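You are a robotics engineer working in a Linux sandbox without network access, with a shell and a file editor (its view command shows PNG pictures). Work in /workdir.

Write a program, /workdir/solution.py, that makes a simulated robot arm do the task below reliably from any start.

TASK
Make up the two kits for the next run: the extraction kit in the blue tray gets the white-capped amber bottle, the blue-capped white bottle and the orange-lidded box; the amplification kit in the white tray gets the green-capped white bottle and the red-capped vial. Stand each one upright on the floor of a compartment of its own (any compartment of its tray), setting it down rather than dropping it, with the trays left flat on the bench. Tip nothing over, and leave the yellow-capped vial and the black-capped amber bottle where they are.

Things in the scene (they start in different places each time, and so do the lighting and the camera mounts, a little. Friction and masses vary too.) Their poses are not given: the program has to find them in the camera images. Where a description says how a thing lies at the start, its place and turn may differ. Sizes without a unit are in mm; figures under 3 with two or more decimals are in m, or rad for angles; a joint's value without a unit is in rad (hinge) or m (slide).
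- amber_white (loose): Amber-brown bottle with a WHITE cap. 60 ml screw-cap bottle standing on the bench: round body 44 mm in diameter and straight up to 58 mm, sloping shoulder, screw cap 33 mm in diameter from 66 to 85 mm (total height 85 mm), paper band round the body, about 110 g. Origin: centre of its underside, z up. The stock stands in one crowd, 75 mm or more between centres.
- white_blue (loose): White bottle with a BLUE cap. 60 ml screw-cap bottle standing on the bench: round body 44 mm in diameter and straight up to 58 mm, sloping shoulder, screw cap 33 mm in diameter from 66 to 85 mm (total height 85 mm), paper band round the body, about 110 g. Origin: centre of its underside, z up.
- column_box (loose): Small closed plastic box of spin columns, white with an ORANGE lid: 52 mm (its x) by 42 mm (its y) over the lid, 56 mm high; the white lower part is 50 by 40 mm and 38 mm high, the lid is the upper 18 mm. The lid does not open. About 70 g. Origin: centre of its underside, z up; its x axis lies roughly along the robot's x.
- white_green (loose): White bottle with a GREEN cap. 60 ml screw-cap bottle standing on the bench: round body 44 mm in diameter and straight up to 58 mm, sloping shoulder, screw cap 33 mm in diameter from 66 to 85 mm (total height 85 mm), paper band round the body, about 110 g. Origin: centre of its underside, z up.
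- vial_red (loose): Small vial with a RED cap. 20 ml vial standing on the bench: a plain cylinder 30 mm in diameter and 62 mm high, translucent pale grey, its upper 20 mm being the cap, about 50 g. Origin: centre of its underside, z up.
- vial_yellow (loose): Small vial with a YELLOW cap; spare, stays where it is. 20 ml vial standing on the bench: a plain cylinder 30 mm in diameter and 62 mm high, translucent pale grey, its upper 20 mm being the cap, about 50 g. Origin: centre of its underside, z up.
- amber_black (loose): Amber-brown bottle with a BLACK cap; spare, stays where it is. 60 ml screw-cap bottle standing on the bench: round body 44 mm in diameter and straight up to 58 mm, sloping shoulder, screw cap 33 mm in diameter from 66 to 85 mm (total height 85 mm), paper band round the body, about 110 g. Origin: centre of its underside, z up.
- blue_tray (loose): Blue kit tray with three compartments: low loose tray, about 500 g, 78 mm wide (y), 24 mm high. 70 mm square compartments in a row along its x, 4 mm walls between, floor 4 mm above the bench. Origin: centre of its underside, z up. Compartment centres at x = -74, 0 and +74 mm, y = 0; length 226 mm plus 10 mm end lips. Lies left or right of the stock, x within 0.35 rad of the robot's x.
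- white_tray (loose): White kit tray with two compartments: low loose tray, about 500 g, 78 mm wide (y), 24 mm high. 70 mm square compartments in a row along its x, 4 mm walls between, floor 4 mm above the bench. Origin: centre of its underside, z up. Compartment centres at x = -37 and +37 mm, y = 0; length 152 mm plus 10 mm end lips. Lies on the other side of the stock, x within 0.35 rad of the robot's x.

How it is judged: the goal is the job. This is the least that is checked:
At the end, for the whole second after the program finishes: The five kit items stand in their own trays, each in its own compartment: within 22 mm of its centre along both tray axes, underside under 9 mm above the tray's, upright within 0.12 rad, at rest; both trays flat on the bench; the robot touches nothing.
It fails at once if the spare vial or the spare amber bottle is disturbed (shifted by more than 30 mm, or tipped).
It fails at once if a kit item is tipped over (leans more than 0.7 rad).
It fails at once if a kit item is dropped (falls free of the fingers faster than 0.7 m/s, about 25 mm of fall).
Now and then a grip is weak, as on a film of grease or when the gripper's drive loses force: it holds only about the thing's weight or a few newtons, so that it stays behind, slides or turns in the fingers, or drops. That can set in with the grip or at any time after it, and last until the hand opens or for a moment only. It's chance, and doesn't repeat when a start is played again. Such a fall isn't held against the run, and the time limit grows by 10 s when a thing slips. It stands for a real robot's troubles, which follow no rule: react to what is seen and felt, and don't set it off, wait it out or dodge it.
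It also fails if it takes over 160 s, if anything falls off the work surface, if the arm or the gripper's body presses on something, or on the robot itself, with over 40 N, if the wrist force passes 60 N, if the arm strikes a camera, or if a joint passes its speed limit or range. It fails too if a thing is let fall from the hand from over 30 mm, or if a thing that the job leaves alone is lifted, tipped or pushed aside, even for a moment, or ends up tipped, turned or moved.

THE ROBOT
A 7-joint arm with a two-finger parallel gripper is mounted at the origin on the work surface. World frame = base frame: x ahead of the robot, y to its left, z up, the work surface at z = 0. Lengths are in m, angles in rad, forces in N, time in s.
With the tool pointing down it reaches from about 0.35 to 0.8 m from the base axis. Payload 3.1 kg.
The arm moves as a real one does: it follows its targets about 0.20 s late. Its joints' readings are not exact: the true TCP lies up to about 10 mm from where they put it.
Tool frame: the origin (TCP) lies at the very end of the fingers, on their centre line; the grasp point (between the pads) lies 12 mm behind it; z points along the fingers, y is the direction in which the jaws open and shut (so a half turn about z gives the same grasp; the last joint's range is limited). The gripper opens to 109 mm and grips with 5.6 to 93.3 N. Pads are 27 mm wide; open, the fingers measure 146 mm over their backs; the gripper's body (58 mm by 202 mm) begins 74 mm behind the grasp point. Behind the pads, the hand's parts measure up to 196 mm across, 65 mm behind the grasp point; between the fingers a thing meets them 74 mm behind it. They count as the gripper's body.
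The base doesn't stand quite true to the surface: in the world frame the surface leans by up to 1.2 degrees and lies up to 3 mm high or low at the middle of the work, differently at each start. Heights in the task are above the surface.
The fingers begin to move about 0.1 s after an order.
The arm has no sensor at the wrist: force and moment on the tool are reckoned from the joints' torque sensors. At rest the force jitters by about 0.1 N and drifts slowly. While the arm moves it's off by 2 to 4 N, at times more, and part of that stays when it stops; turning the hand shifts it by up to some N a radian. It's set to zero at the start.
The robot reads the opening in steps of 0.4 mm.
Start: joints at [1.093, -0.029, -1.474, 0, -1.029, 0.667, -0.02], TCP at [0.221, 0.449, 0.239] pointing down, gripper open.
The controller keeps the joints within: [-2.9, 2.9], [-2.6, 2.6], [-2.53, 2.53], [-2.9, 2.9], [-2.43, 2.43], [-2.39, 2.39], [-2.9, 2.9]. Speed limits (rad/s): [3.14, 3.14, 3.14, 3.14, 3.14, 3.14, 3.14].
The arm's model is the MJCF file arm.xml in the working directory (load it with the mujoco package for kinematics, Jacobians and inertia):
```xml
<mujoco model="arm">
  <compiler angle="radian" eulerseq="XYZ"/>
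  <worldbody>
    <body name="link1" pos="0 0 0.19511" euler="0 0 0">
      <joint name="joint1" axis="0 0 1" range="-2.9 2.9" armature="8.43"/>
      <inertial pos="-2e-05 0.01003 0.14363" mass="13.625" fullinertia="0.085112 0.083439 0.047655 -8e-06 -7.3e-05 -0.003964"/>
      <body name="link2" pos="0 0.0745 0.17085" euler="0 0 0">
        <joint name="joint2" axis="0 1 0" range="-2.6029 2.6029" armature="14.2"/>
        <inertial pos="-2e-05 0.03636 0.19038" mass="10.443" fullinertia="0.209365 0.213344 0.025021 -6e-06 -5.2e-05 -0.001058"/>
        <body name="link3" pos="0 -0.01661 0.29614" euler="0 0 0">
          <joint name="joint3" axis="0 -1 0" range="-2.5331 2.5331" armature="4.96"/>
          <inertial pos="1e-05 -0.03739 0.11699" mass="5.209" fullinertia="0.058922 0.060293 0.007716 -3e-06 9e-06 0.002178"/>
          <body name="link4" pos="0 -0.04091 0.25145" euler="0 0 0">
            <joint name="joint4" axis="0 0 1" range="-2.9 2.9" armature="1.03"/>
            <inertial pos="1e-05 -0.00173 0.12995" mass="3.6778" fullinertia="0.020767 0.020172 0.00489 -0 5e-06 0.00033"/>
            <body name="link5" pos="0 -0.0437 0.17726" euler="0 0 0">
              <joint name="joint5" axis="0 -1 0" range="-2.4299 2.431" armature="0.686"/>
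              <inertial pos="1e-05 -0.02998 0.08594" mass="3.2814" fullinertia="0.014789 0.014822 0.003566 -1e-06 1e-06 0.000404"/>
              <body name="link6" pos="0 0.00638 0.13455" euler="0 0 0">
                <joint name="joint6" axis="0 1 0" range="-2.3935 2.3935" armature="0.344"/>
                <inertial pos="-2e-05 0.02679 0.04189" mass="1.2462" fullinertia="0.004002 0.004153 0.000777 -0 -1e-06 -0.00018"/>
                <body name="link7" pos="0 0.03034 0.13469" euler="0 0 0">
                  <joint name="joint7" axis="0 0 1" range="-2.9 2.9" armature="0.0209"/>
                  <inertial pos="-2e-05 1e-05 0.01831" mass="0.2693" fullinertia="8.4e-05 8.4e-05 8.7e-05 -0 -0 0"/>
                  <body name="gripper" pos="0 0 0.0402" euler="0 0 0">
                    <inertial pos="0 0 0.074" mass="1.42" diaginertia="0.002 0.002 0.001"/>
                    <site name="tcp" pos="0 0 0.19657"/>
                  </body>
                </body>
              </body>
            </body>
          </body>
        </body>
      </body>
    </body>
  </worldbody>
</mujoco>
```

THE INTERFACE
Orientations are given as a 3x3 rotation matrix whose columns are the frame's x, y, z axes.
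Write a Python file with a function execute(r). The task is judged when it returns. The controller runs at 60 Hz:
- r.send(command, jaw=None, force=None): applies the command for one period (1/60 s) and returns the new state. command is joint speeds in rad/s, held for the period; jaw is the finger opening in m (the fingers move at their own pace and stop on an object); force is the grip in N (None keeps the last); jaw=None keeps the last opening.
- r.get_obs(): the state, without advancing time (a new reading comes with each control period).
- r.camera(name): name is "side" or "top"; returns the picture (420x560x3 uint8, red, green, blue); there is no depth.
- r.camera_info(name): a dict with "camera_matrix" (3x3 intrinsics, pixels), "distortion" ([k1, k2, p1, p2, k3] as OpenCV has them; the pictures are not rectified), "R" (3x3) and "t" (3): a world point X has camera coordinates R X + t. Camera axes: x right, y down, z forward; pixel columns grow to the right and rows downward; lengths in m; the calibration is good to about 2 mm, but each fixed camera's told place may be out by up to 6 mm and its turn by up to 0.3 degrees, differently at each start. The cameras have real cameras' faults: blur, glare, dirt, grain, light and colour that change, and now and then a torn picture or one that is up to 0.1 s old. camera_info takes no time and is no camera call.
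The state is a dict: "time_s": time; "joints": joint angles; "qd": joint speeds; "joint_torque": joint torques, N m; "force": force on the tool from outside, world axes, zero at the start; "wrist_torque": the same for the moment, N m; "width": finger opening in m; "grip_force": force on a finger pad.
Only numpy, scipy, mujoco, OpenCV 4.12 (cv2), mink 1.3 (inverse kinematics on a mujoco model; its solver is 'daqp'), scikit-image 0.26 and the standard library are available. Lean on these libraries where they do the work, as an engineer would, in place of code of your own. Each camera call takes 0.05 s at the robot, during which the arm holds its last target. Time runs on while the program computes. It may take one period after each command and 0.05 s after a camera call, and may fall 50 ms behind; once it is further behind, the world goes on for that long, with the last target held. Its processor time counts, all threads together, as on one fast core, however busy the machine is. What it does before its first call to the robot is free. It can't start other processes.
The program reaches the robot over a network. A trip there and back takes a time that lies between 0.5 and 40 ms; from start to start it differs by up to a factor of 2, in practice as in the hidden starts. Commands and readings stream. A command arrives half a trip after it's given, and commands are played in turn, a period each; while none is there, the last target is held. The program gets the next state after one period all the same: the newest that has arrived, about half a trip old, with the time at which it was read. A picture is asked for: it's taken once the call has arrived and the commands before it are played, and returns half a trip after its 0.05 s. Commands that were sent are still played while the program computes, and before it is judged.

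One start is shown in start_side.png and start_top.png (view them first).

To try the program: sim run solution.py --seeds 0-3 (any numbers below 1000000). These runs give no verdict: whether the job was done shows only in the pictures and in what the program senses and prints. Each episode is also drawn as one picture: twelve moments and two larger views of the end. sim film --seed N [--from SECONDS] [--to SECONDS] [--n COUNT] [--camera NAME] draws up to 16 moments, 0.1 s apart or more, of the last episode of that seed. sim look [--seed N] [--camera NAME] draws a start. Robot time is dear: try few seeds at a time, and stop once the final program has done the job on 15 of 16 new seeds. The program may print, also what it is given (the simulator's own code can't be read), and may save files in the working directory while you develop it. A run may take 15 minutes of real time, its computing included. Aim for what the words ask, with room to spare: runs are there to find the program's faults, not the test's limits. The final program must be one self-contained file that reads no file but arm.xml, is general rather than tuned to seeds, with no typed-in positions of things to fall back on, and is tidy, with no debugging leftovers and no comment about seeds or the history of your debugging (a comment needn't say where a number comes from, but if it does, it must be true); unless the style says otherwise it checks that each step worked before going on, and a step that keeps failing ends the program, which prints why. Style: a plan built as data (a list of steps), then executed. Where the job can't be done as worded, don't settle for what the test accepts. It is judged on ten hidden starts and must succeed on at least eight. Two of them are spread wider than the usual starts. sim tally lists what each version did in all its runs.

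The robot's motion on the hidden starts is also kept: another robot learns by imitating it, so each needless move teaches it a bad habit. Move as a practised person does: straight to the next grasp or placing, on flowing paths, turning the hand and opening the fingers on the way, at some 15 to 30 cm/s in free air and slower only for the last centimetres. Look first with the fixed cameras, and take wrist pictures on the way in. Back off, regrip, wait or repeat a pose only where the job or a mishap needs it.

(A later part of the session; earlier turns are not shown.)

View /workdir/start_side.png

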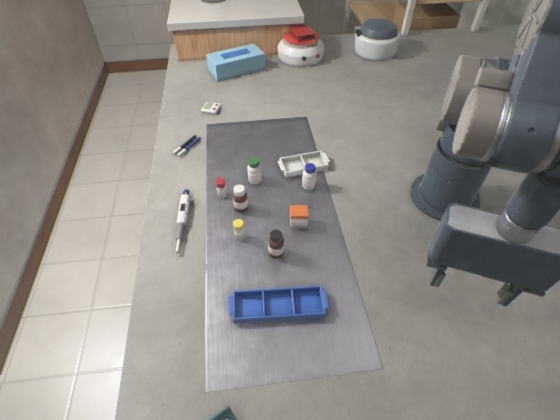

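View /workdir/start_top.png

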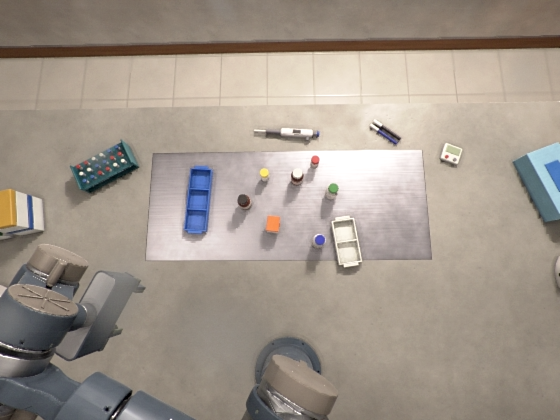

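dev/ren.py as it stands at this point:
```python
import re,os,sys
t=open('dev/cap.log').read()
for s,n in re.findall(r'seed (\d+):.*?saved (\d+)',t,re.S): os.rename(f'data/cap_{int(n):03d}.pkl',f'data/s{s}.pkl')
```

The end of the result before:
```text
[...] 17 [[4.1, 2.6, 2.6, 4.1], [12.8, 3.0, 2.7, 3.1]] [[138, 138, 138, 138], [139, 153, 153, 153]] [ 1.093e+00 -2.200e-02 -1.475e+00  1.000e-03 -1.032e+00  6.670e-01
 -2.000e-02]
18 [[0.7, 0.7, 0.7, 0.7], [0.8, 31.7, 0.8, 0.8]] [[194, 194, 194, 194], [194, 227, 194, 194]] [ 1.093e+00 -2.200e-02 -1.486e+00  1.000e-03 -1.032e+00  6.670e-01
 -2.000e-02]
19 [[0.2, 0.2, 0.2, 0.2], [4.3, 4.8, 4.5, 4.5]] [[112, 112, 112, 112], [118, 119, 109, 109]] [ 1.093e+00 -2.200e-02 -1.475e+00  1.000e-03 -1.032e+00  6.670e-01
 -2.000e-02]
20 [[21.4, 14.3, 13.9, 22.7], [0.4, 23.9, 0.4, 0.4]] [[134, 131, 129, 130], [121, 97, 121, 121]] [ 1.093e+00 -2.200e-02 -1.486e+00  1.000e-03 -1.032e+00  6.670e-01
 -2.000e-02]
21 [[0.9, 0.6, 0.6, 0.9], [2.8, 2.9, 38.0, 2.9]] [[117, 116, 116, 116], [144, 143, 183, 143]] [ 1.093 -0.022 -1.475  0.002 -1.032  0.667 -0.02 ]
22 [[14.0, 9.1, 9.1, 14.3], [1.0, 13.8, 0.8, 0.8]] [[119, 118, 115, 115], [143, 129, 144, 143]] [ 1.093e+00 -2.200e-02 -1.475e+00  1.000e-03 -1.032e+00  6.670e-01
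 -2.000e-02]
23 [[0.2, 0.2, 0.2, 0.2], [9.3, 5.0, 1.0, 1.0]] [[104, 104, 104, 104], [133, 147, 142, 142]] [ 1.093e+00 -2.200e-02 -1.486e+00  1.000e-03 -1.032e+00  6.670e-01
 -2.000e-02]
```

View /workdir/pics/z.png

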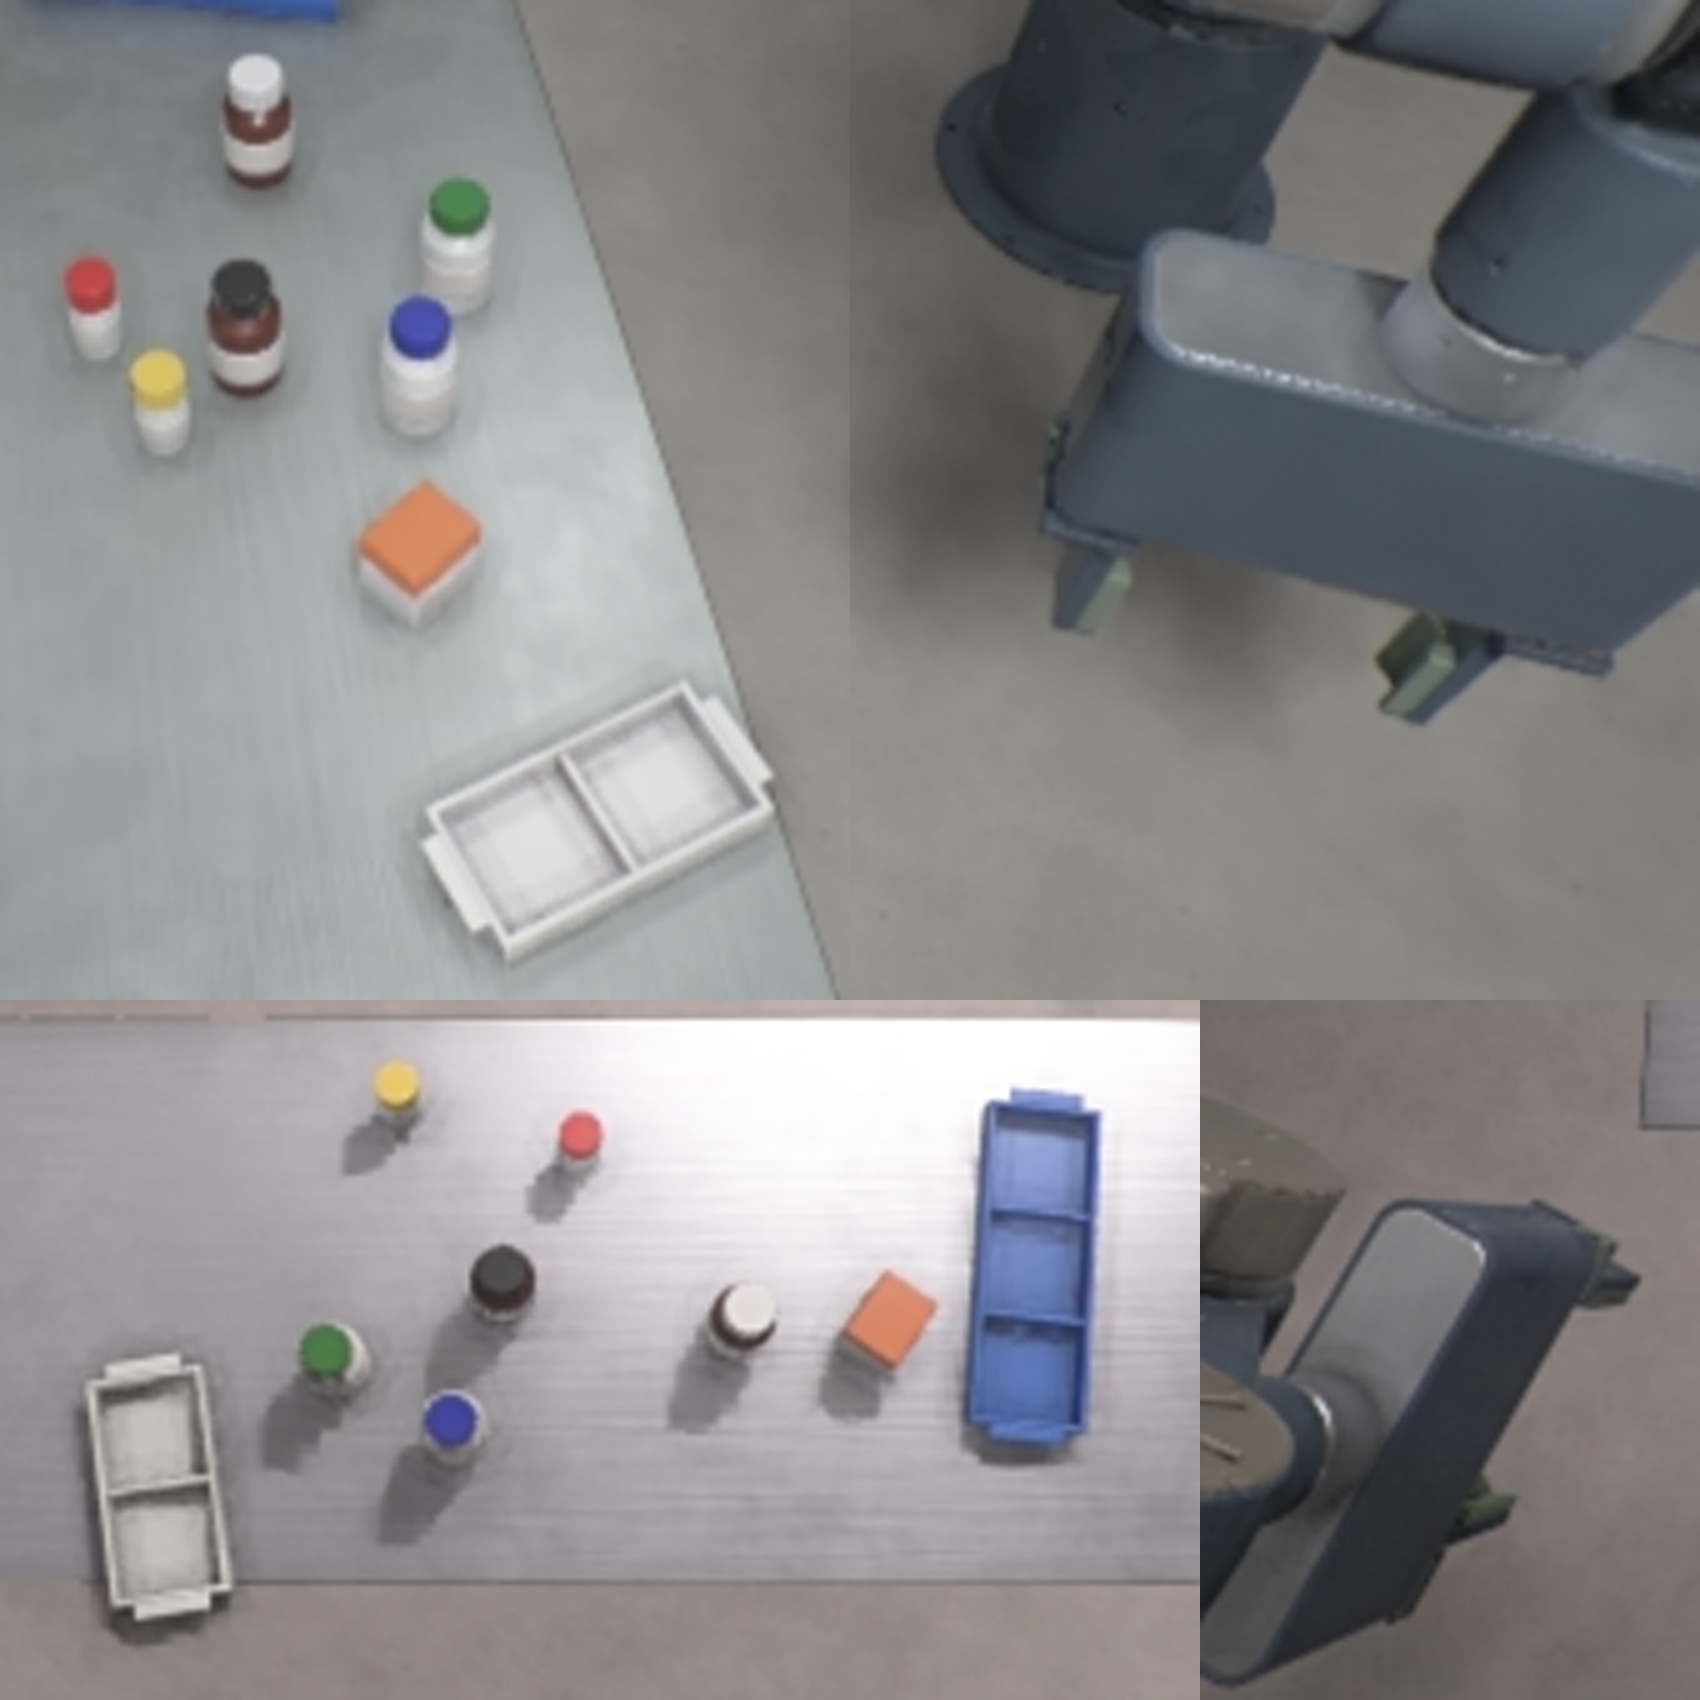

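```bash
cd /workdir; cat > dev/percep.py <<'E'
from dataclasses import dataclass, field

import cv2
import numpy as np
from scipy.optimize import least_squares
from scipy.spatial.transform import Rotation

cv2.setNumThreads(1)
UP = np.array([0.0, 0.0, 1.0])


class Failure(Exception):
    """A step that cannot be completed."""


def rot_z(yaw):
    c, s = np.cos(yaw), np.sin(yaw)
    return np.array([[c, -s, 0.0], [s, c, 0.0], [0.0, 0.0, 1.0]])


def ring(radius, z, n=20):
    a = np.arange(n) * 2 * np.pi / n
    return np.c_[radius * np.cos(a), radius * np.sin(a), np.full(n, z)]


def rect(x0, x1, y0, y1, z):
    return np.array([[x0, y0, z], [x1, y0, z], [x1, y1, z], [x0, y1, z]], float)


def turned(*slices):
    """Parts of a round thing from (label, z0, r0, z1, r1), bottom to top."""
    return [(label, np.vstack([ring(r0, z0), ring(r1, z1)]), None) for label, z0, r0, z1, r1 in slices]


def walls(label, x0, x1, y0, y1, z0, z1, facing=1):
    """The four upright faces of a box, each with a shade of its own; facing=-1 for a hollow."""
    low, high = rect(x0, x1, y0, y1, z0), rect(x0, x1, y0, y1, z1)
    normals = facing * np.array([[0, -1, 0], [1, 0, 0], [0, 1, 0], [-1, 0, 0]], float)
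    return [(f"{label}{i}", np.vstack([low[[i, i - 3]], high[[i, i - 3]]]), normals[i]) for i in range(4)]


def tray_parts(cells):
    end = max(cells) + 0.039
    parts = []
    for c in cells:
        parts.append(("floor", rect(c - 0.035, c + 0.035, -0.035, 0.035, 0.004), None))
    for c in cells:
        parts += walls("inner", c - 0.035, c + 0.035, -0.035, 0.035, 0.004, 0.024, -1)
    parts += walls("outer", -end, end, -0.039, 0.039, 0.0, 0.024)
    for s in (-1, 1):
        parts.append(("rim", rect(-end, end, s * 0.035, s * 0.039, 0.024), None))
        parts.append(("rim", rect(s * end, s * (end + 0.010), -0.025, 0.025, 0.024), None))
    for x in np.r_[cells, max(cells) + 0.074] - 0.037:
        parts.append(("rim", rect(x - 0.002, x + 0.002, -0.039, 0.039, 0.024), None))
    return parts


@dataclass
class Shape:
    parts: list          # (label, corner points of a convex part, outward normal or None), in drawing order
    height: float
    radius: float        # of the footprint
    cap: float = 0.0     # radius of the coloured top
    round: bool = True
    cells: tuple = ()


B0,B1=0.012,0.044
BOTTLE = Shape(turned(("body", 0, 0.022, B0, 0.022), ("band", B0, 0.022, B1, 0.022),
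                      ("body", B1, 0.022, 0.058, 0.022), ("shoulder", 0.058, 0.022, 0.066, 0.015),
                      ("cap", 0.066, 0.0165, 0.085, 0.0165), ("top", 0.085, 0.0165, 0.085, 0.0165)),
               0.085, 0.022, 0.0165)
VIAL = Shape(turned(("body", 0, 0.015, 0.042, 0.015), ("cap", 0.042, 0.015, 0.062, 0.015),
                    ("top", 0.062, 0.015, 0.062, 0.015)), 0.062, 0.015, 0.015)
BOX = Shape(walls("body", -0.025, 0.025, -0.020, 0.020, 0, 0.038)
            + walls("cap", -0.026, 0.026, -0.021, 0.021, 0.038, 0.056)
            + [("top", rect(-0.026, 0.026, -0.021, 0.021, 0.056), None)], 0.056, 0.033, 0.025, round=False)


def tray(*cells):
    return Shape(tray_parts(cells), 0.024, max(cells) + 0.049, round=False, cells=cells)


SHAPES = {"amber_white": BOTTLE, "amber_black": BOTTLE, "white_blue": BOTTLE, "white_green": BOTTLE,
          "column_box": BOX, "vial_red": VIAL, "vial_yellow": VIAL,
          "blue_tray": tray(-0.074, 0.0, 0.074), "white_tray": tray(-0.037, 0.037)}
# Hue and its tolerance, in degrees.
HUES = {"white_blue": (238, 16), "white_green": (125, 35), "column_box": (21, 12), "vial_red": (358, 12),
        "vial_yellow": (50, 15), "blue_tray": (218, 20), "amber": (8, 30)}

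GRID = 0.003
AREA = (0.22, 0.88, -0.58, 0.58)   # the part of the bench that is searched: x0, x1, y0, y1
GRID_SHAPE = (int((AREA[3] - AREA[2]) / GRID), int((AREA[1] - AREA[0]) / GRID))
GRID_XY = np.stack(np.meshgrid(AREA[0] + GRID * np.arange(GRID_SHAPE[1]),
                               AREA[2] + GRID * np.arange(GRID_SHAPE[0])), -1)


class Camera:
    def __init__(self, info):
        self.K, self.R, self.t = (np.array(info[k], float) for k in ("camera_matrix", "R", "t"))
        self.maps = cv2.initUndistortRectifyMap(self.K, np.array(info["distortion"]), None, self.K,
                                                (560, 420), cv2.CV_32FC1)

    @property
    def centre(self):
        return -self.R.T @ self.t

    def project(self, points, error=None):
        """Pixels of world points; error is a small turn and shift of the camera."""
        p = points @ self.R.T + self.t
        if error is not None:
            p = p + np.cross(error[:3], p) + error[3:]
        p = p @ self.K.T
        return p[..., :2] / p[..., 2:]

    def correct(self, error):
        turn = Rotation.from_rotvec(error[:3]).as_matrix()
        self.R, self.t = turn @ self.R, turn @ self.t + error[3:]


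class View:
    """An undistorted picture from one camera."""

    def __init__(self, camera, frames):
        self.camera = camera
        self.image = cv2.remap(np.mean(frames, 0, dtype=np.float32), *camera.maps, cv2.INTER_CUBIC)
        self.grey = cv2.cvtColor(self.image, cv2.COLOR_RGB2GRAY)
        self._hsv = None

    def tint(self, name):
        """How strongly each pixel shows a hue, once the cast of the grey surroundings is taken out."""
        if self._hsv is None:
            small = cv2.resize(self.image, None, fx=0.25, fy=0.25, interpolation=cv2.INTER_AREA)
            cast = small / (small.mean(2, keepdims=True) + 1) * 128
            cast = cv2.medianBlur(cast.clip(0, 255).astype(np.uint8), 21).astype(np.float32) / 128
            image = cv2.GaussianBlur(self.image, (0, 0), 0.8) / cv2.resize(cast + 0.01, self.grey.shape[::-1])
            self._hsv = cv2.split(cv2.cvtColor(image.clip(0), cv2.COLOR_RGB2HSV))
        hue, saturation, value = self._hsv
        centre, tolerance = HUES[name]
        off = np.abs(hue - centre)
        off = np.minimum(off, 360 - off) / tolerance
        return saturation * value / (value + 40) * np.exp(-0.5 * off * off)

    def plan(self, image, z, bench, yaw=0.0):
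        """The image as it falls on the level z above the bench, on the search grid (turned by yaw)."""
        middle = GRID_XY.mean((0, 1))
        turn = rot_z(yaw)[:2, :2]
        xy = np.c_[turn * GRID, middle + turn @ (GRID_XY[0, 0] - middle)]
        level = np.r_[bench.slope @ xy[:, :2], bench.at(xy[:, 2])[2] + z]
        H = self.camera.K @ (self.camera.R @ np.vstack([xy, level]) + np.outer(self.camera.t, UP))
        return cv2.warpPerspective(image, H, GRID_SHAPE[::-1], flags=cv2.INTER_LINEAR | cv2.WARP_INVERSE_MAP,
                                   borderMode=cv2.BORDER_REPLICATE)


@dataclass
class Bench:
    """The work surface: a plane through a height at the middle of the search area."""
    height: float = 0.0
    slope: np.ndarray = field(default_factory=lambda: np.zeros(2))

    def at(self, xy, z=0.0):
        return np.r_[xy[:2], self.height + self.slope @ (xy[:2] - [(AREA[0] + AREA[1]) / 2, 0]) + z]

    def frame(self, yaw):
        return Rotation.from_rotvec([self.slope[1], -self.slope[0], 0]).as_matrix() @ rot_z(yaw)


def disc_mean(image, r0, r1):
    n = int(r1 / GRID) + 1
    d = np.hypot(*np.mgrid[-n:n + 1, -n:n + 1]) * GRID
    kernel = ((d >= r0) & (d <= r1)).astype(np.float32)
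    return cv2.filter2D(image, -1, kernel / kernel.sum())


def agree(maps):
    """Joins the cameras' score maps: best where both agree, yet one clear view is enough."""
    a, b = (cv2.GaussianBlur(cv2.dilate(m.clip(0), np.ones((3, 3))), (0, 0), 1.0) for m in maps)
    return np.sqrt(a * b) + 0.15 * (a + b)


def peak(score, free=True):
    i = np.unravel_index(np.argmax(score * free), score.shape)
    return GRID_XY[i], float(score[i])


def cap_score(views, name, bench):
    shape, maps = SHAPES[name], []
    for view in views:
        plan = view.plan(view.tint(name), shape.height - 0.005, bench)
        maps.append(disc_mean(plan, 0, shape.cap * 0.9) - disc_mean(plan, shape.cap + 0.006, shape.cap + 0.015))
    return agree(maps)


def amber_score(views, bench):
    """Amber bottles show as dark, brownish spots at shoulder height."""
    maps = []
    for view in views:
        dark = -np.log(view.plan(view.grey, 0.058, bench).clip(0) + 20)
        brown = view.plan(view.tint("amber"), 0.058, bench)
        spot = disc_mean(cv2.dilate(dark, np.ones((3, 3))), 0.008, 0.020) - disc_mean(dark, 0.028, 0.038)
        maps.append(spot.clip(0) * (0.03 + (disc_mean(brown, 0, 0.024) - disc_mean(brown, 0.030, 0.040)).clip(0)))
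    return np.sqrt(agree(maps))


def find_tray(views, name, bench, allowed):
    """Searches place and turn for the ladder that a tray's rims make."""
    cells = SHAPES[name].cells
    middle = GRID_XY.mean((0, 1))
    tints = [view.tint("blue_tray") for view in views]
    length = int(len(cells) * 0.074 / GRID) | 1
    width = int(0.070 / GRID) | 1
    best = (-np.inf, None, None)
    for yaw in np.arange(-0.6, 0.61, 0.075):
        score = 0
        for view, tint in zip(views, tints):
            blue = view.plan(tint, 0.018, bench, yaw)
            inside = cv2.blur(blue, (length, width))
            if name == "blue_tray":
                score = score + 2 * inside - 2 * cv2.blur(blue, (length + 14, width + 14))
                continue
            grey = view.plan(view.grey, 0.024, bench, yaw)
            bars = []
            for axis, offsets in ((0, [(c, s * 0.037) for c in cells for s in (-1, 1)]),
                                  (1, [(x - 0.037, 0) for x in (*cells, cells[-1] + 0.074)])):
                line = cv2.blur(grey, (width - 4, 1) if axis == 0 else (1, width - 4))
                ridge = np.maximum(np.abs(line - np.roll(line, 2, axis)), np.abs(line - np.roll(line, -2, axis)))
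                ridge = cv2.blur(ridge / (ridge + 12), (3, 3))
                bars += [np.roll(ridge, (-round(y / GRID), -round(x / GRID)), (0, 1)) for x, y in offsets]
            score = score + np.mean(bars, 0) + np.min(bars, 0) - 3 * inside
        xy = middle + (GRID_XY - middle) @ rot_z(yaw)[:2, :2].T
        score = np.where(allowed(xy), score, -np.inf)
        i = np.unravel_index(np.argmax(score), score.shape)
        if score[i] > best[0]:
            best = (float(score[i]), xy[i], yaw)
    return best


FINE = 4   # subsamples per pixel, each way, in rendering
CHANNELS = np.array([[0.33, 0.33, 0.33], [1.0, -1.0, 0.0], [0.5, 0.5, -1.0]], np.float32)


def render(camera, parts, labels, origin, R, window):
    """Share of each pixel of the window that each label covers; the last layer is the background."""
    u0, v0, u1, v1 = window
    canvas = np.full(((v1 - v0) * FINE, (u1 - u0) * FINE), len(labels), np.uint8)
    eye = R.T @ (camera.centre - origin)
    for label, points, normal in parts:
        if normal is None or normal @ (eye - points[0]) > 0:
            uv = (camera.project(points @ R.T + origin) - [u0 - 0.5, v0 - 0.5]) * FINE - 0.5
            cv2.fillConvexPoly(canvas, cv2.convexHull((uv * 16).round().astype(np.int32)),
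                               labels.index(label), cv2.LINE_8, 4)
    layers = [cv2.resize(cv2.compare(canvas, k, cv2.CMP_EQ), (u1 - u0, v1 - v0), interpolation=cv2.INTER_AREA)
              for k in range(len(labels) + 1)]
    return cv2.GaussianBlur(np.dstack(layers).astype(np.float32) / 255, (0, 0), 0.7)


@dataclass
class Fit:
    pose: np.ndarray     # x, y, yaw
    error: float         # mean square of what the model leaves unexplained
    quality: float       # share of the picture's variation that it explains
    colours: dict


def fit_shape(view, shape, pose, bench, z=0.0, rounds=8, others=()):
    """Moves a rendered model until it matches the picture; the colours of its parts are left free."""
    pose = np.array(pose, float)
    labels = list(dict.fromkeys(label for label, _, _ in shape.parts))
    corners = np.vstack([p for _, p, _ in shape.parts])
    uv = view.camera.project(corners @ bench.frame(pose[2]).T + bench.at(pose, z))
    u0, v0 = np.maximum(uv.min(0) - 8, 0).astype(int)
    u1, v1 = np.minimum(uv.max(0) + 9, view.grey.shape[::-1]).astype(int)
    window = (u0, v0, u1, v1)
    seen = view.image[v0:v1, u0:u1] @ CHANNELS.T
    ramps = np.dstack(np.meshgrid(np.linspace(-1, 1, u1 - u0), np.linspace(-1, 1, v1 - v0)))
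    visible = np.ones(seen.shape[:2], np.uint8)
    for points in others:
        cv2.fillConvexPoly(visible, cv2.convexHull((view.camera.project(points) - [u0, v0]).round().astype(np.int32)), 0)

    def draw(p):
        return render(view.camera, shape.parts, labels, bench.at(p, z), bench.frame(p[2]), window)

    for _ in range(rounds):
        layers = draw(pose)
        mask = (cv2.dilate((layers[..., -1] < 0.5).astype(np.uint8), np.ones((7, 7))) & visible) > 0
        A = np.dstack([layers, ramps * layers[..., -1:]])[mask]
        b = seen[mask]
        normal = np.linalg.inv(A.T @ A + 1e-3 * np.eye(A.shape[1]))
        colours = normal @ A.T @ b
        rest = b - A @ colours
        model = (layers @ colours[:len(labels) + 1]).astype(np.float32)
        mid = bench.at(pose, z + shape.height * 0.8)
        flow = (view.camera.project(mid + 1e-3 * np.eye(3)[:2]) - view.camera.project(mid)) / 1e-3
        dv, du = np.gradient(model, axis=(0, 1))
        slopes = [-(du * f[0] + dv * f[1])[mask] for f in flow]
        if not shape.round:
            step = 0.001 / shape.radius
            slopes.append(((draw(pose + [0, 0, step]) - draw(pose - [0, 0, step]))[mask] @ colours[:len(labels) + 1]) / (2 * step))
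        size = (rest ** 2).sum(1)
        weight = 1 / np.sqrt(1 + size / (4 * size.mean()))[:, None]
        J = np.array([((s - A @ (normal @ (A.T @ s))) * weight).ravel() for s in slopes]).T
        move = np.linalg.lstsq(J, (rest * weight).ravel(), rcond=None)[0]
        reach = np.linalg.norm(move * [1, 1, shape.radius][:len(move)])
        pose[:len(move)] += move * min(1.3, 0.004 / max(reach, 1e-9))
        if reach < 0.0002:
            break
    return Fit(pose, size.mean(), 1 - size.mean() / b.var(0).sum(), dict(zip(labels, colours)))


def hull_points(shape, pose, bench, z=0.0):
    return np.vstack([p for _, p, _ in shape.parts]) @ bench.frame(pose[2]).T + bench.at(pose, z)


def in_tray_frame(pose, xy):
    return (xy - pose[:2]) @ rot_z(pose[2])[:2, :2]


def detect(views, bench, log=None):
    """Rough poses of everything."""
    poses = {}
    s, xy, yaw = find_tray(views, "blue_tray", bench, lambda p: (np.abs(p[..., 1]) < 0.5) & (np.abs(p[..., 0] - 0.55) < 0.25))
    log['bt']=s
    blue = poses["blue_tray"] = np.r_[xy, yaw]
    s, xy, yaw = find_tray(views, "white_tray", bench, lambda p: (np.abs(p[..., 1]) < 0.5) & (np.abs(p[..., 0] - 0.55) < 0.25) & (np.abs(p[..., 1] - blue[1]) > 0.2))
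    log['wt']=s
    white = poses["white_tray"] = np.r_[xy, yaw]
    free = (GRID_XY[..., 1] > min(blue[1], white[1]) - 0.05) & (GRID_XY[..., 1] < max(blue[1], white[1]) + 0.05)
    for name in ("blue_tray", "white_tray"):
        free &= (np.abs(in_tray_frame(poses[name], GRID_XY)) > [SHAPES[name].radius, 0.045]).any(-1)

    def take(score,name):
        xy, s = peak(score, free)
        free[np.linalg.norm(GRID_XY - xy, axis=-1) < 0.055] = False
        log[name]=(round(s,2),round(peak(score,free)[1],2))
        return np.r_[xy, 0.0]

    for name in ("column_box", "white_green", "white_blue", "vial_yellow", "vial_red"):
        poses[name] = take(cap_score(views, name, bench),name)
    amber = amber_score(views, bench)
    poses["amber_white"], poses["amber_black"] = take(amber,'a1'), take(amber,'a2')
    return poses


def fit_all(views, poses, bench, log):
    fits = {}
    for name, pose in poses.items():
        shape = SHAPES[name]
        fits[name] = []
        for view in views:
            depth = lambda p: np.linalg.norm(view.camera.centre[:2] - p[:2])
            others = [hull_points(SHAPES[n], p, bench) for n, p in poses.items()
                      if n != name and not SHAPES[n].cells and (shape.cells or depth(p) < depth(pose))]
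            starts = [pose] if shape is not BOX else [np.r_[pose[:2], a] for a in np.arange(-2, 2) * np.pi / 4]
            fits[name].append([fit_shape(view, shape, p, bench, others=others) for p in starts])
        if shape is BOX:
            best = max((f for per in fits[name] for f in per), key=lambda f: f.quality)
        fits[name] = [max(per, key=lambda f: f.quality) for per in fits[name]]
    return fits


def adjust(cameras, fits, bench):
    """Finds the places, the bench plane and the cameras' errors that best explain both views."""
    names = list(fits)
    heights = np.array([SHAPES[n].height * 0.8 for n in names])
    pixels = np.array([[c.project(bench.at(f.pose, h)) for c, f in zip(cameras, fits[n])] for n, h in zip(names, heights)])
    sigma = np.array([[0.2 / max(f.quality, 0.1) ** 2 for f in fits[n]] for n in names])
    prior = np.r_[0.002, 0.010, 0.010, np.tile([0.002] * 3 + [0.0025] * 3, 2)]

    def residuals(v):
        xy = v[15:].reshape(-1, 2)
        z = v[0] + (xy - [(AREA[0] + AREA[1]) / 2, 0]) @ v[1:3] + heights
        points = np.c_[xy - np.outer(heights, v[1:3]), z]
        miss = np.stack([c.project(points, v[3 + 6 * k:9 + 6 * k]) for k, c in enumerate(cameras)], 1) - pixels
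        return np.r_[(miss / sigma[..., None]).ravel(), v[:15] / prior]

    start = np.r_[np.zeros(15), np.ravel([fits[n][0].pose[:2] for n in names])]
    res = least_squares(residuals, start, loss="soft_l1", f_scale=2.0, x_scale=0.003, ftol=1e-4)
    return res.x, res.fun[:-15].reshape(-1,2,2)*sigma[...,None]
E
cat > dev/tp.py <<'E'
import os; os.environ['OMP_NUM_THREADS']=os.environ['OPENBLAS_NUM_THREADS']='1'
import sys,pickle,time; sys.path.insert(0,'dev')
from percep import *
np.set_printoptions(precision=2,suppress=True,linewidth=200)
tiles=[]
for s in range(24):
    d=pickle.load(open(f'data/s{s}.pkl','rb'))
    cams=[Camera(d['info'][c]) for c in('top','side')]
    t0=time.process_time()
    views=[View(c,d[n][:3]) for c,n in zip(cams,('top','side'))]
    b=Bench();log={}
    poses=detect(views,b,log);t1=time.process_time()
    fits=fit_all(views,poses,b,log);t2=time.process_time()
    x,miss=adjust(cams,fits,b);t3=time.process_time()
    print(s,f'{t1-t0:.2f} {t2-t1:.2f} {t3-t2:.2f}',{k:(round(v,2) if isinstance(v,float) else v) for k,v in log.items()})
    print('   q',np.array([[f.quality for f in v] for v in fits.values()]).T.ravel())
    print('   miss',np.linalg.norm(miss,axis=2).max(1),'plane',x[:3]*1000,'yaws',[np.array([f.pose[2] for f in fits[n]]) for n in('blue_tray','white_tray','column_box')])
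    row=[]
    for k,(v,(x0,x1,y0,y1)) in enumerate(zip(views,((130,450,130,310),(170,410,100,380)))):
        K=3;im=cv2.resize(v.image.clip(0,255).astype(np.uint8)[...,::-1],None,fx=K,fy=K,interpolation=cv2.INTER_CUBIC)
        for n,f in fits.items():
            p=f[k].pose
            for l,pts,_ in SHAPES[n].parts:
                if l in('top','rim'):
                    uv=(v.camera.project(pts@b.frame(p[2]).T+b.at(p))+.5)*K-.5
                    cv2.polylines(im,[cv2.convexHull((uv*16).astype(np.int32))],True,(255,0,255),1,cv2.LINE_AA,4)
        im=im[y0*K:y1*K,x0*K:x1*K].copy(); cv2.putText(im,str(s),(5,30),0,1,(0,0,255),2);row.append(im)
    tiles.append(row)
for k in range(2):
  for j in range(2):
    t=[r[j] for r in tiles[12*k:12*k+12]];n=3+j
    im=np.vstack([np.hstack(t[i:i+n]) for i in range(0,12,n)])
    cv2.imwrite(f'pics/f{j}{k}.png',cv2.resize(im,None,fx=.66,fy=.66,interpolation=cv2.INTER_AREA))
E
python dev/tp.py
```

```text
0 1.04 0.72 0.06 {'bt': 0.52, 'wt': 2.43, 'column_box': (0.46, 0.12), 'white_green': (0.34, 0.04), 'white_blue': (0.52, 0.12), 'vial_yellow': (0.41, 0.02), 'vial_red': (0.47, 0.1), 'a1': (0.3, 0.14), 'a2': (0.14, 0.12)}
   q [0.87 0.73 0.96 0.88 0.87 0.94 0.93 0.86 0.88 0.88 0.6  0.93 0.93 0.88 0.9  0.83 0.89 0.9 ]
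   miss [0.41 2.89 0.13 0.4  0.04 0.14 0.18 0.17 0.33] plane [ 0.26  4.82 16.32] yaws [array([-0.01, -0.01]), array([0.03, 0.04]), array([-0.55, -0.56])]
1 0.93 0.63 0.07 {'bt': 0.54, 'wt': 2.47, 'column_box': (0.54, 0.09), 'white_green': (0.34, 0.05), 'white_blue': (0.51, 0.06), 'vial_yellow': (0.37, 0.04), 'vial_red': (0.48, 0.1), 'a1': (0.29, 0.24), 'a2': (0.24, 0.11)}
   q [0.85 0.72 0.96 0.89 0.89 0.89 0.96 0.88 0.82 0.87 0.85 0.93 0.77 0.8  0.78 0.9  0.81 0.47]
   miss [0.26 0.32 0.24 0.2  0.35 0.4  0.1  0.18 3.16] plane [  0.43 -22.13  -5.11] yaws [array([0.07, 0.08]), array([-0.03,  0.  ]), array([0.42, 0.47])]
2 1.10 0.84 0.13 {'bt': 0.54, 'wt': 2.84, 'column_box': (0.52, 0.1), 'white_green': (0.38, 0.03), 'white_blue': (0.54, 0.11), 'vial_yellow': (0.46, 0.02), 'vial_red': (0.49, 0.1), 'a1': (0.29, 0.19), 'a2': (0.19, 0.13)}
   q [0.82 0.75 0.95 0.8  0.76 0.91 0.89 0.81 0.9  0.9  0.77 0.95 0.93 0.94 0.95 0.93 0.76 0.67]
   miss [0.28 0.29 0.25 0.12 0.24 0.1  0.07 0.27 1.57] plane [-0.31  8.45  7.94] yaws [array([-0.07, -0.06]), array([-0.04, -0.05]), array([-0.05, -0.04])]
3 1.27 1.12 0.15 {'bt': 0.55, 'wt': 2.78, 'column_box': (0.47, 0.09), 'white_green': (0.37, 0.05), 'white_blue': (0.45, 0.12), 'vial_yellow': (0.45, 0.02), 'vial_red': (0.44, 0.05), 'a1': (0.23, 0.18), 'a2': (0.18, 0.13)}
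   q [0.83 0.73 0.92 0.76 0.87 0.9  0.78 0.75 0.9  0.82 0.78 0.94 0.86 0.79 0.8  0.88 0.82 0.5 ]
   miss [0.12 2.55 0.4  0.23 0.16 0.19 0.66 0.44 2.58] plane [ -0.56  25.03 -11.68] yaws [array([-0.14, -0.17]), array([0.24, 0.22]), array([ 0.04, -0.02])]
4 1.17 1.07 0.15 {'bt': 0.54, 'wt': 3.01, 'column_box': (0.57, 0.12), 'white_green': (0.35, 0.04), 'white_blue': (0.48, 0.1), 'vial_yellow': (0.44, 0.03), 'vial_red': (0.49, 0.06), 'a1': (0.32, 0.23), 'a2': (0.23, 0.14)}
   q [0.88 0.61 0.96 0.86 0.92 0.93 0.96 0.85 0.89 0.84 0.86 0.94 0.81 0.87 0.82 0.89 0.58 0.83]
   miss [0.1  1.91 0.16 0.13 0.06 0.03 0.03 4.   0.09] plane [ -0.19 -22.32 -10.08] yaws [array([-0.01,  0.  ]), array([0.13, 0.15]), array([0.05, 0.02])]
5 1.15 0.86 0.09 {'bt': 0.52, 'wt': 1.92, 'column_box': (0.26, 0.11), 'white_green': (0.38, 0.04), 'white_blue': (0.46, 0.13), 'vial_yellow': (0.3, 0.04), 'vial_red': (0.45, 0.08), 'a1': (0.27, 0.17), 'a2': (0.17, 0.12)}
   q [0.85 0.63 0.95 0.89 0.79 0.93 0.92 0.75 0.73 0.9  0.67 0.92 0.91 0.84 0.93 0.94 0.84 0.86]
   miss [0.48 0.34 0.21 0.33 1.13 0.09 0.2  0.7  0.63] plane [-0.09  6.13 10.24] yaws [array([-0.21, -0.2 ]), array([-0.26, -0.25]), array([-0.43, -0.42])]
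6 1.03 1.00 0.08 {'bt': 0.51, 'wt': 2.93, 'column_box': (0.53, 0.1), 'white_green': (0.36, 0.04), 'white_blue': (0.5, 0.14), 'vial_yellow': (0.46, 0.02), 'vial_red': (0.51, 0.05), 'a1': (0.33, 0.22), 'a2': (0.22, 0.13)}
   q [0.87 0.53 0.95 0.89 0.9  0.91 0.95 0.88 0.85 0.9  0.6  0.92 0.89 0.89 0.87 0.87 0.88 0.92]
   miss [0.29 1.23 0.18 0.17 0.22 0.06 0.17 0.21 0.42] plane [ 0.2  -8.24 -1.7 ] yaws [array([-0.03, -0.02]), array([0.28, 0.28]), array([0.74, 0.75])]
7 1.01 1.00 0.10 {'bt': 0.6, 'wt': 2.66, 'column_box': (0.48, 0.08), 'white_green': (0.33, 0.03), 'white_blue': (0.51, 0.15), 'vial_yellow': (0.43, 0.02), 'vial_red': (0.53, 0.08), 'a1': (0.34, 0.27), 'a2': (0.27, 0.15)}
   q [0.79 0.66 0.88 0.7  0.87 0.93 0.92 0.87 0.87 0.79 0.85 0.93 0.77 0.68 0.83 0.86 0.81 0.83]
   miss [0.81 0.55 0.15 0.13 0.06 0.07 0.02 0.08 0.4 ] plane [ 0.01  7.2  18.04] yaws [array([0.14, 0.14]), array([0.23, 0.24]), array([0.12, 0.1 ])]
8 1.19 0.99 0.10 {'bt': 0.47, 'wt': 3.08, 'column_box': (0.5, 0.1), 'white_green': (0.3, 0.04), 'white_blue': (0.43, 0.09), 'vial_yellow': (0.45, 0.05), 'vial_red': (0.41, 0.06), 'a1': (0.3, 0.24), 'a2': (0.24, 0.13)}
   q [0.83 0.61 0.95 0.84 0.83 0.93 0.94 0.9  0.85 0.72 0.7  0.86 0.89 0.73 0.84 0.89 0.85 0.88]
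   miss [0.12 0.48 0.11 0.4  0.22 0.13 0.14 0.1  0.13] plane [ 0.33  1.79 -5.79] yaws [array([-0.03, -0.04]), array([0.32, 0.31]), array([-0.67, -0.64])]
9 1.16 1.06 0.16 {'bt': 0.48, 'wt': 1.97, 'column_box': (0.23, 0.06), 'white_green': (0.31, 0.03), 'white_blue': (0.46, 0.04), 'vial_yellow': (0.27, 0.01), 'vial_red': (0.4, 0.08), 'a1': (0.28, 0.18), 'a2': (0.18, 0.1)}
   q [0.84 0.48 0.89 0.89 0.88 0.76 0.92 0.82 0.15 0.84 0.8  0.93 0.82 0.85 0.87 0.86 0.79 0.65]
   miss [0.25 2.65 0.25 0.29 0.16 0.82 0.03 0.07 9.06] plane [-0.79 -9.4  -5.96] yaws [array([-0.27, -0.25]), array([-0.06, -0.05]), array([0.16, 0.21])]
10 1.27 0.87 0.10 {'bt': 0.48, 'wt': 2.67, 'column_box': (0.52, 0.09), 'white_green': (0.31, 0.04), 'white_blue': (0.46, 0.13), 'vial_yellow': (0.36, 0.05), 'vial_red': (0.45, 0.04), 'a1': (0.27, 0.15), 'a2': (0.15, 0.12)}
   q [0.85 0.78 0.97 0.94 0.92 0.95 0.94 0.91 0.93 0.89 0.67 0.94 0.83 0.85 0.91 0.87 0.91 0.91]
   miss [0.21 0.15 0.08 0.46 0.08 0.06 0.23 0.1  0.29] plane [-0.39 -5.86  6.72] yaws [array([-0.17, -0.16]), array([0.18, 0.2 ]), array([-0.26, -0.24])]
11 1.19 1.07 0.14 {'bt': 0.41, 'wt': 2.46, 'column_box': (0.23, 0.07), 'white_green': (0.28, 0.02), 'white_blue': (0.39, 0.1), 'vial_yellow': (0.14, 0.01), 'vial_red': (0.34, 0.06), 'a1': (0.23, 0.15), 'a2': (0.15, 0.11)}
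   q [0.87 0.62 0.9  0.9  0.92 0.89 0.89 0.9  0.38 0.78 0.79 0.84 0.74 0.83 0.85 0.79 0.9  0.8 ]
   miss [0.08 2.58 0.28 0.35 0.15 0.41 0.26 0.25 6.41] plane [ -0.23   6.08 -10.46] yaws [array([-0.24, -0.24]), array([-0.2 , -0.21]), array([0.1 , 0.11])]
12 1.25 1.10 0.06 {'bt': 0.49, 'wt': 2.76, 'column_box': (0.45, 0.07), 'white_green': (0.28, 0.02), 'white_blue': (0.36, 0.15), 'vial_yellow': (0.28, 0.01), 'vial_red': (0.45, 0.06), 'a1': (0.33, 0.25), 'a2': (0.25, 0.16)}
   q [0.71 0.67 0.94 0.75 0.82 0.9  0.92 0.72 0.83 0.64 0.8  0.9  0.91 0.9  0.85 0.86 0.78 0.86]
   miss [1.29 0.11 0.34 0.37 0.4  0.32 0.2  0.52 0.88] plane [-0.31  5.14 -7.93] yaws [array([-0.3, -0.3]), array([-0.25, -0.26]), array([-0.21, -0.24])]
13 1.05 0.65 0.10 {'bt': 0.45, 'wt': 2.91, 'column_box': (0.45, 0.07), 'white_green': (0.29, 0.03), 'white_blue': (0.46, 0.16), 'vial_yellow': (0.42, 0.02), 'vial_red': (0.51, 0.11), 'a1': (0.26, 0.23), 'a2': (0.23, 0.13)}
   q [0.88 0.74 0.9  0.7  0.89 0.91 0.9  0.78 0.91 0.93 0.58 0.96 0.84 0.91 0.93 0.93 0.92 0.62]
   miss [0.24 2.35 0.14 0.39 0.28 0.16 0.06 0.18 0.53] plane [1.3  4.06 4.09] yaws [array([-0.31, -0.29]), array([0.31, 0.32]), array([0.72, 0.64])]
14 0.93 0.70 0.07 {'bt': 0.39, 'wt': 3.02, 'column_box': (0.48, 0.06), 'white_green': (0.32, 0.04), 'white_blue': (0.47, 0.14), 'vial_yellow': (0.38, 0.01), 'vial_red': (0.41, 0.05), 'a1': (0.26, 0.24), 'a2': (0.24, 0.16)}
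   q [0.85 0.63 0.93 0.74 0.81 0.91 0.9  0.93 0.91 0.82 0.75 0.88 0.64 0.77 0.83 0.87 0.7  0.56]
   miss [0.17 0.94 0.23 0.85 0.32 0.29 0.07 2.39 1.93] plane [ 0.19 10.54 -5.27] yaws [array([-0.11, -0.12]), array([0.17, 0.18]), array([-0.61, -0.64])]
15 0.93 0.69 0.09 {'bt': 0.45, 'wt': 2.93, 'column_box': (0.52, 0.08), 'white_green': (0.29, 0.02), 'white_blue': (0.47, 0.13), 'vial_yellow': (0.31, 0.01), 'vial_red': (0.4, 0.07), 'a1': (0.35, 0.15), 'a2': (0.15, 0.14)}
   q [0.84 0.66 0.93 0.77 0.8  0.89 0.79 0.7  0.87 0.89 0.63 0.92 0.85 0.88 0.94 0.86 0.9  0.87]
   miss [0.34 0.69 0.05 0.25 0.14 0.21 0.24 0.26 0.34] plane [-0.1   7.07  6.86] yaws [array([-0.17, -0.16]), array([-0.02, -0.01]), array([0.63, 0.68])]
16 1.10 0.80 0.07 {'bt': 0.49, 'wt': 2.89, 'column_box': (0.31, 0.09), 'white_green': (0.2, 0.01), 'white_blue': (0.41, 0.11), 'vial_yellow': (0.25, 0.01), 'vial_red': (0.37, 0.08), 'a1': (0.35, 0.18), 'a2': (0.18, 0.15)}
   q [0.86 0.81 0.95 0.76 0.79 0.9  0.9  0.82 0.89 0.89 0.83 0.93 0.89 0.91 0.85 0.86 0.88 0.76]
   miss [0.43 0.43 0.35 0.43 0.06 0.2  0.23 0.05 0.56] plane [ 0.42 -4.15 -7.  ] yaws [array([0.33, 0.33]), array([0.08, 0.05]), array([0.17, 0.1 ])]
17 0.98 0.75 0.10 {'bt': 0.51, 'wt': 2.49, 'column_box': (0.51, 0.11), 'white_green': (0.33, 0.04), 'white_blue': (0.53, 0.14), 'vial_yellow': (0.44, 0.03), 'vial_red': (0.49, 0.05), 'a1': (0.26, 0.16), 'a2': (0.16, 0.14)}
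   q [0.87 0.78 0.97 0.91 0.82 0.95 0.96 0.9  0.95 0.86 0.9  0.95 0.78 0.89 0.94 0.89 0.87 0.55]
   miss [0.43 0.3  0.22 0.28 0.32 0.13 0.11 0.08 5.63] plane [0.9  5.12 7.37] yaws [array([0.11, 0.11]), array([0.09, 0.09]), array([0.13, 0.13])]
18 0.91 0.69 0.09 {'bt': 0.46, 'wt': 2.22, 'column_box': (0.17, 0.08), 'white_green': (0.32, 0.03), 'white_blue': (0.48, 0.15), 'vial_yellow': (0.37, 0.02), 'vial_red': (0.45, 0.12), 'a1': (0.27, 0.17), 'a2': (0.17, 0.12)}
   q [0.85 0.51 0.93 0.87 0.92 0.96 0.96 0.87 0.79 0.89 0.52 0.91 0.82 0.85 0.9  0.88 0.72 0.86]
   miss [0.39 2.77 0.29 0.49 0.11 0.23 0.13 0.51 0.63] plane [-0.06  4.59 -1.24] yaws [array([0.08, 0.07]), array([0.18, 0.14]), array([0.5 , 0.51])]
19 0.92 0.67 0.07 {'bt': 0.3, 'wt': 2.73, 'column_box': (0.27, 0.04), 'white_green': (0.19, 0.01), 'white_blue': (0.37, 0.12), 'vial_yellow': (0.24, 0.01), 'vial_red': (0.26, 0.04), 'a1': (0.22, 0.2), 'a2': (0.2, 0.14)}
   q [0.77 0.71 0.94 0.78 0.78 0.89 0.86 0.89 0.75 0.87 0.77 0.93 0.88 0.9  0.9  0.89 0.84 0.74]
   miss [0.17 0.15 0.34 0.47 0.2  0.21 0.22 2.09 0.66] plane [-0.04 -1.08  6.25] yaws [array([0.02, 0.01]), array([0.25, 0.24]), array([-0.37, -0.31])]
20 0.95 0.82 0.10 {'bt': 0.55, 'wt': 3.07, 'column_box': (0.54, 0.08), 'white_green': (0.36, 0.03), 'white_blue': (0.49, 0.06), 'vial_yellow': (0.42, 0.05), 'vial_red': (0.46, 0.09), 'a1': (0.33, 0.17), 'a2': (0.17, 0.12)}
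   q [0.85 0.65 0.95 0.85 0.83 0.89 0.91 0.89 0.56 0.78 0.7  0.83 0.82 0.79 0.71 0.86 0.85 0.75]
   miss [0.47 0.99 0.25 0.4  0.28 0.3  0.21 0.25 6.94] plane [ -0.31  13.13 -15.08] yaws [array([0.14, 0.13]), array([0.17, 0.15]), array([0.18, 0.14])]
21 1.17 1.17 0.10 {'bt': 0.47, 'wt': 2.81, 'column_box': (0.43, 0.12), 'white_green': (0.34, 0.03), 'white_blue': (0.46, 0.09), 'vial_yellow': (0.39, 0.04), 'vial_red': (0.43, 0.13), 'a1': (0.36, 0.24), 'a2': (0.24, 0.14)}
   q [0.88 0.62 0.86 0.84 0.71 0.9  0.9  0.87 0.88 0.71 0.81 0.91 0.64 0.8  0.81 0.8  0.84 0.84]
   miss [0.46 2.83 0.23 0.11 0.12 0.23 0.22 0.25 0.66] plane [ 1.09 -3.13  1.53] yaws [array([-0.23, -0.21]), array([-0.21, -0.21]), array([-0.12, -0.19])]
22 1.00 0.74 0.06 {'bt': 0.58, 'wt': 2.65, 'column_box': (0.52, 0.09), 'white_green': (0.35, 0.03), 'white_blue': (0.48, 0.09), 'vial_yellow': (0.47, 0.02), 'vial_red': (0.49, 0.1), 'a1': (0.36, 0.26), 'a2': (0.26, 0.14)}
   q [0.85 0.63 0.94 0.79 0.87 0.92 0.9  0.91 0.88 0.88 0.7  0.93 0.72 0.78 0.85 0.78 0.83 0.86]
   miss [0.52 0.33 0.33 0.34 0.17 0.28 0.17 0.08 0.25] plane [ -0.2   -8.42 -10.01] yaws [array([0.25, 0.26]), array([-0.23, -0.23]), array([-0.55, -0.59])]
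23 0.94 1.01 0.07 {'bt': 0.4, 'wt': 2.94, 'column_box': (0.39, 0.1), 'white_green': (0.26, 0.04), 'white_blue': (0.49, 0.12), 'vial_yellow': (0.44, 0.03), 'vial_red': (0.44, 0.04), 'a1': (0.24, 0.23), 'a2': (0.23, 0.15)}
   q [0.74 0.66 0.9  0.86 0.82 0.91 0.92 0.75 0.75 0.91 0.73 0.93 0.77 0.78 0.8  0.82 0.79 0.71]
   miss [2.5  2.15 0.19 0.3  0.38 0.32 0.2  0.16 2.73] plane [  0.08  -4.23 -15.64] yaws [array([-0.03,  0.  ]), array([0.17, 0.17]), array([-0.32, -0.33])]
```

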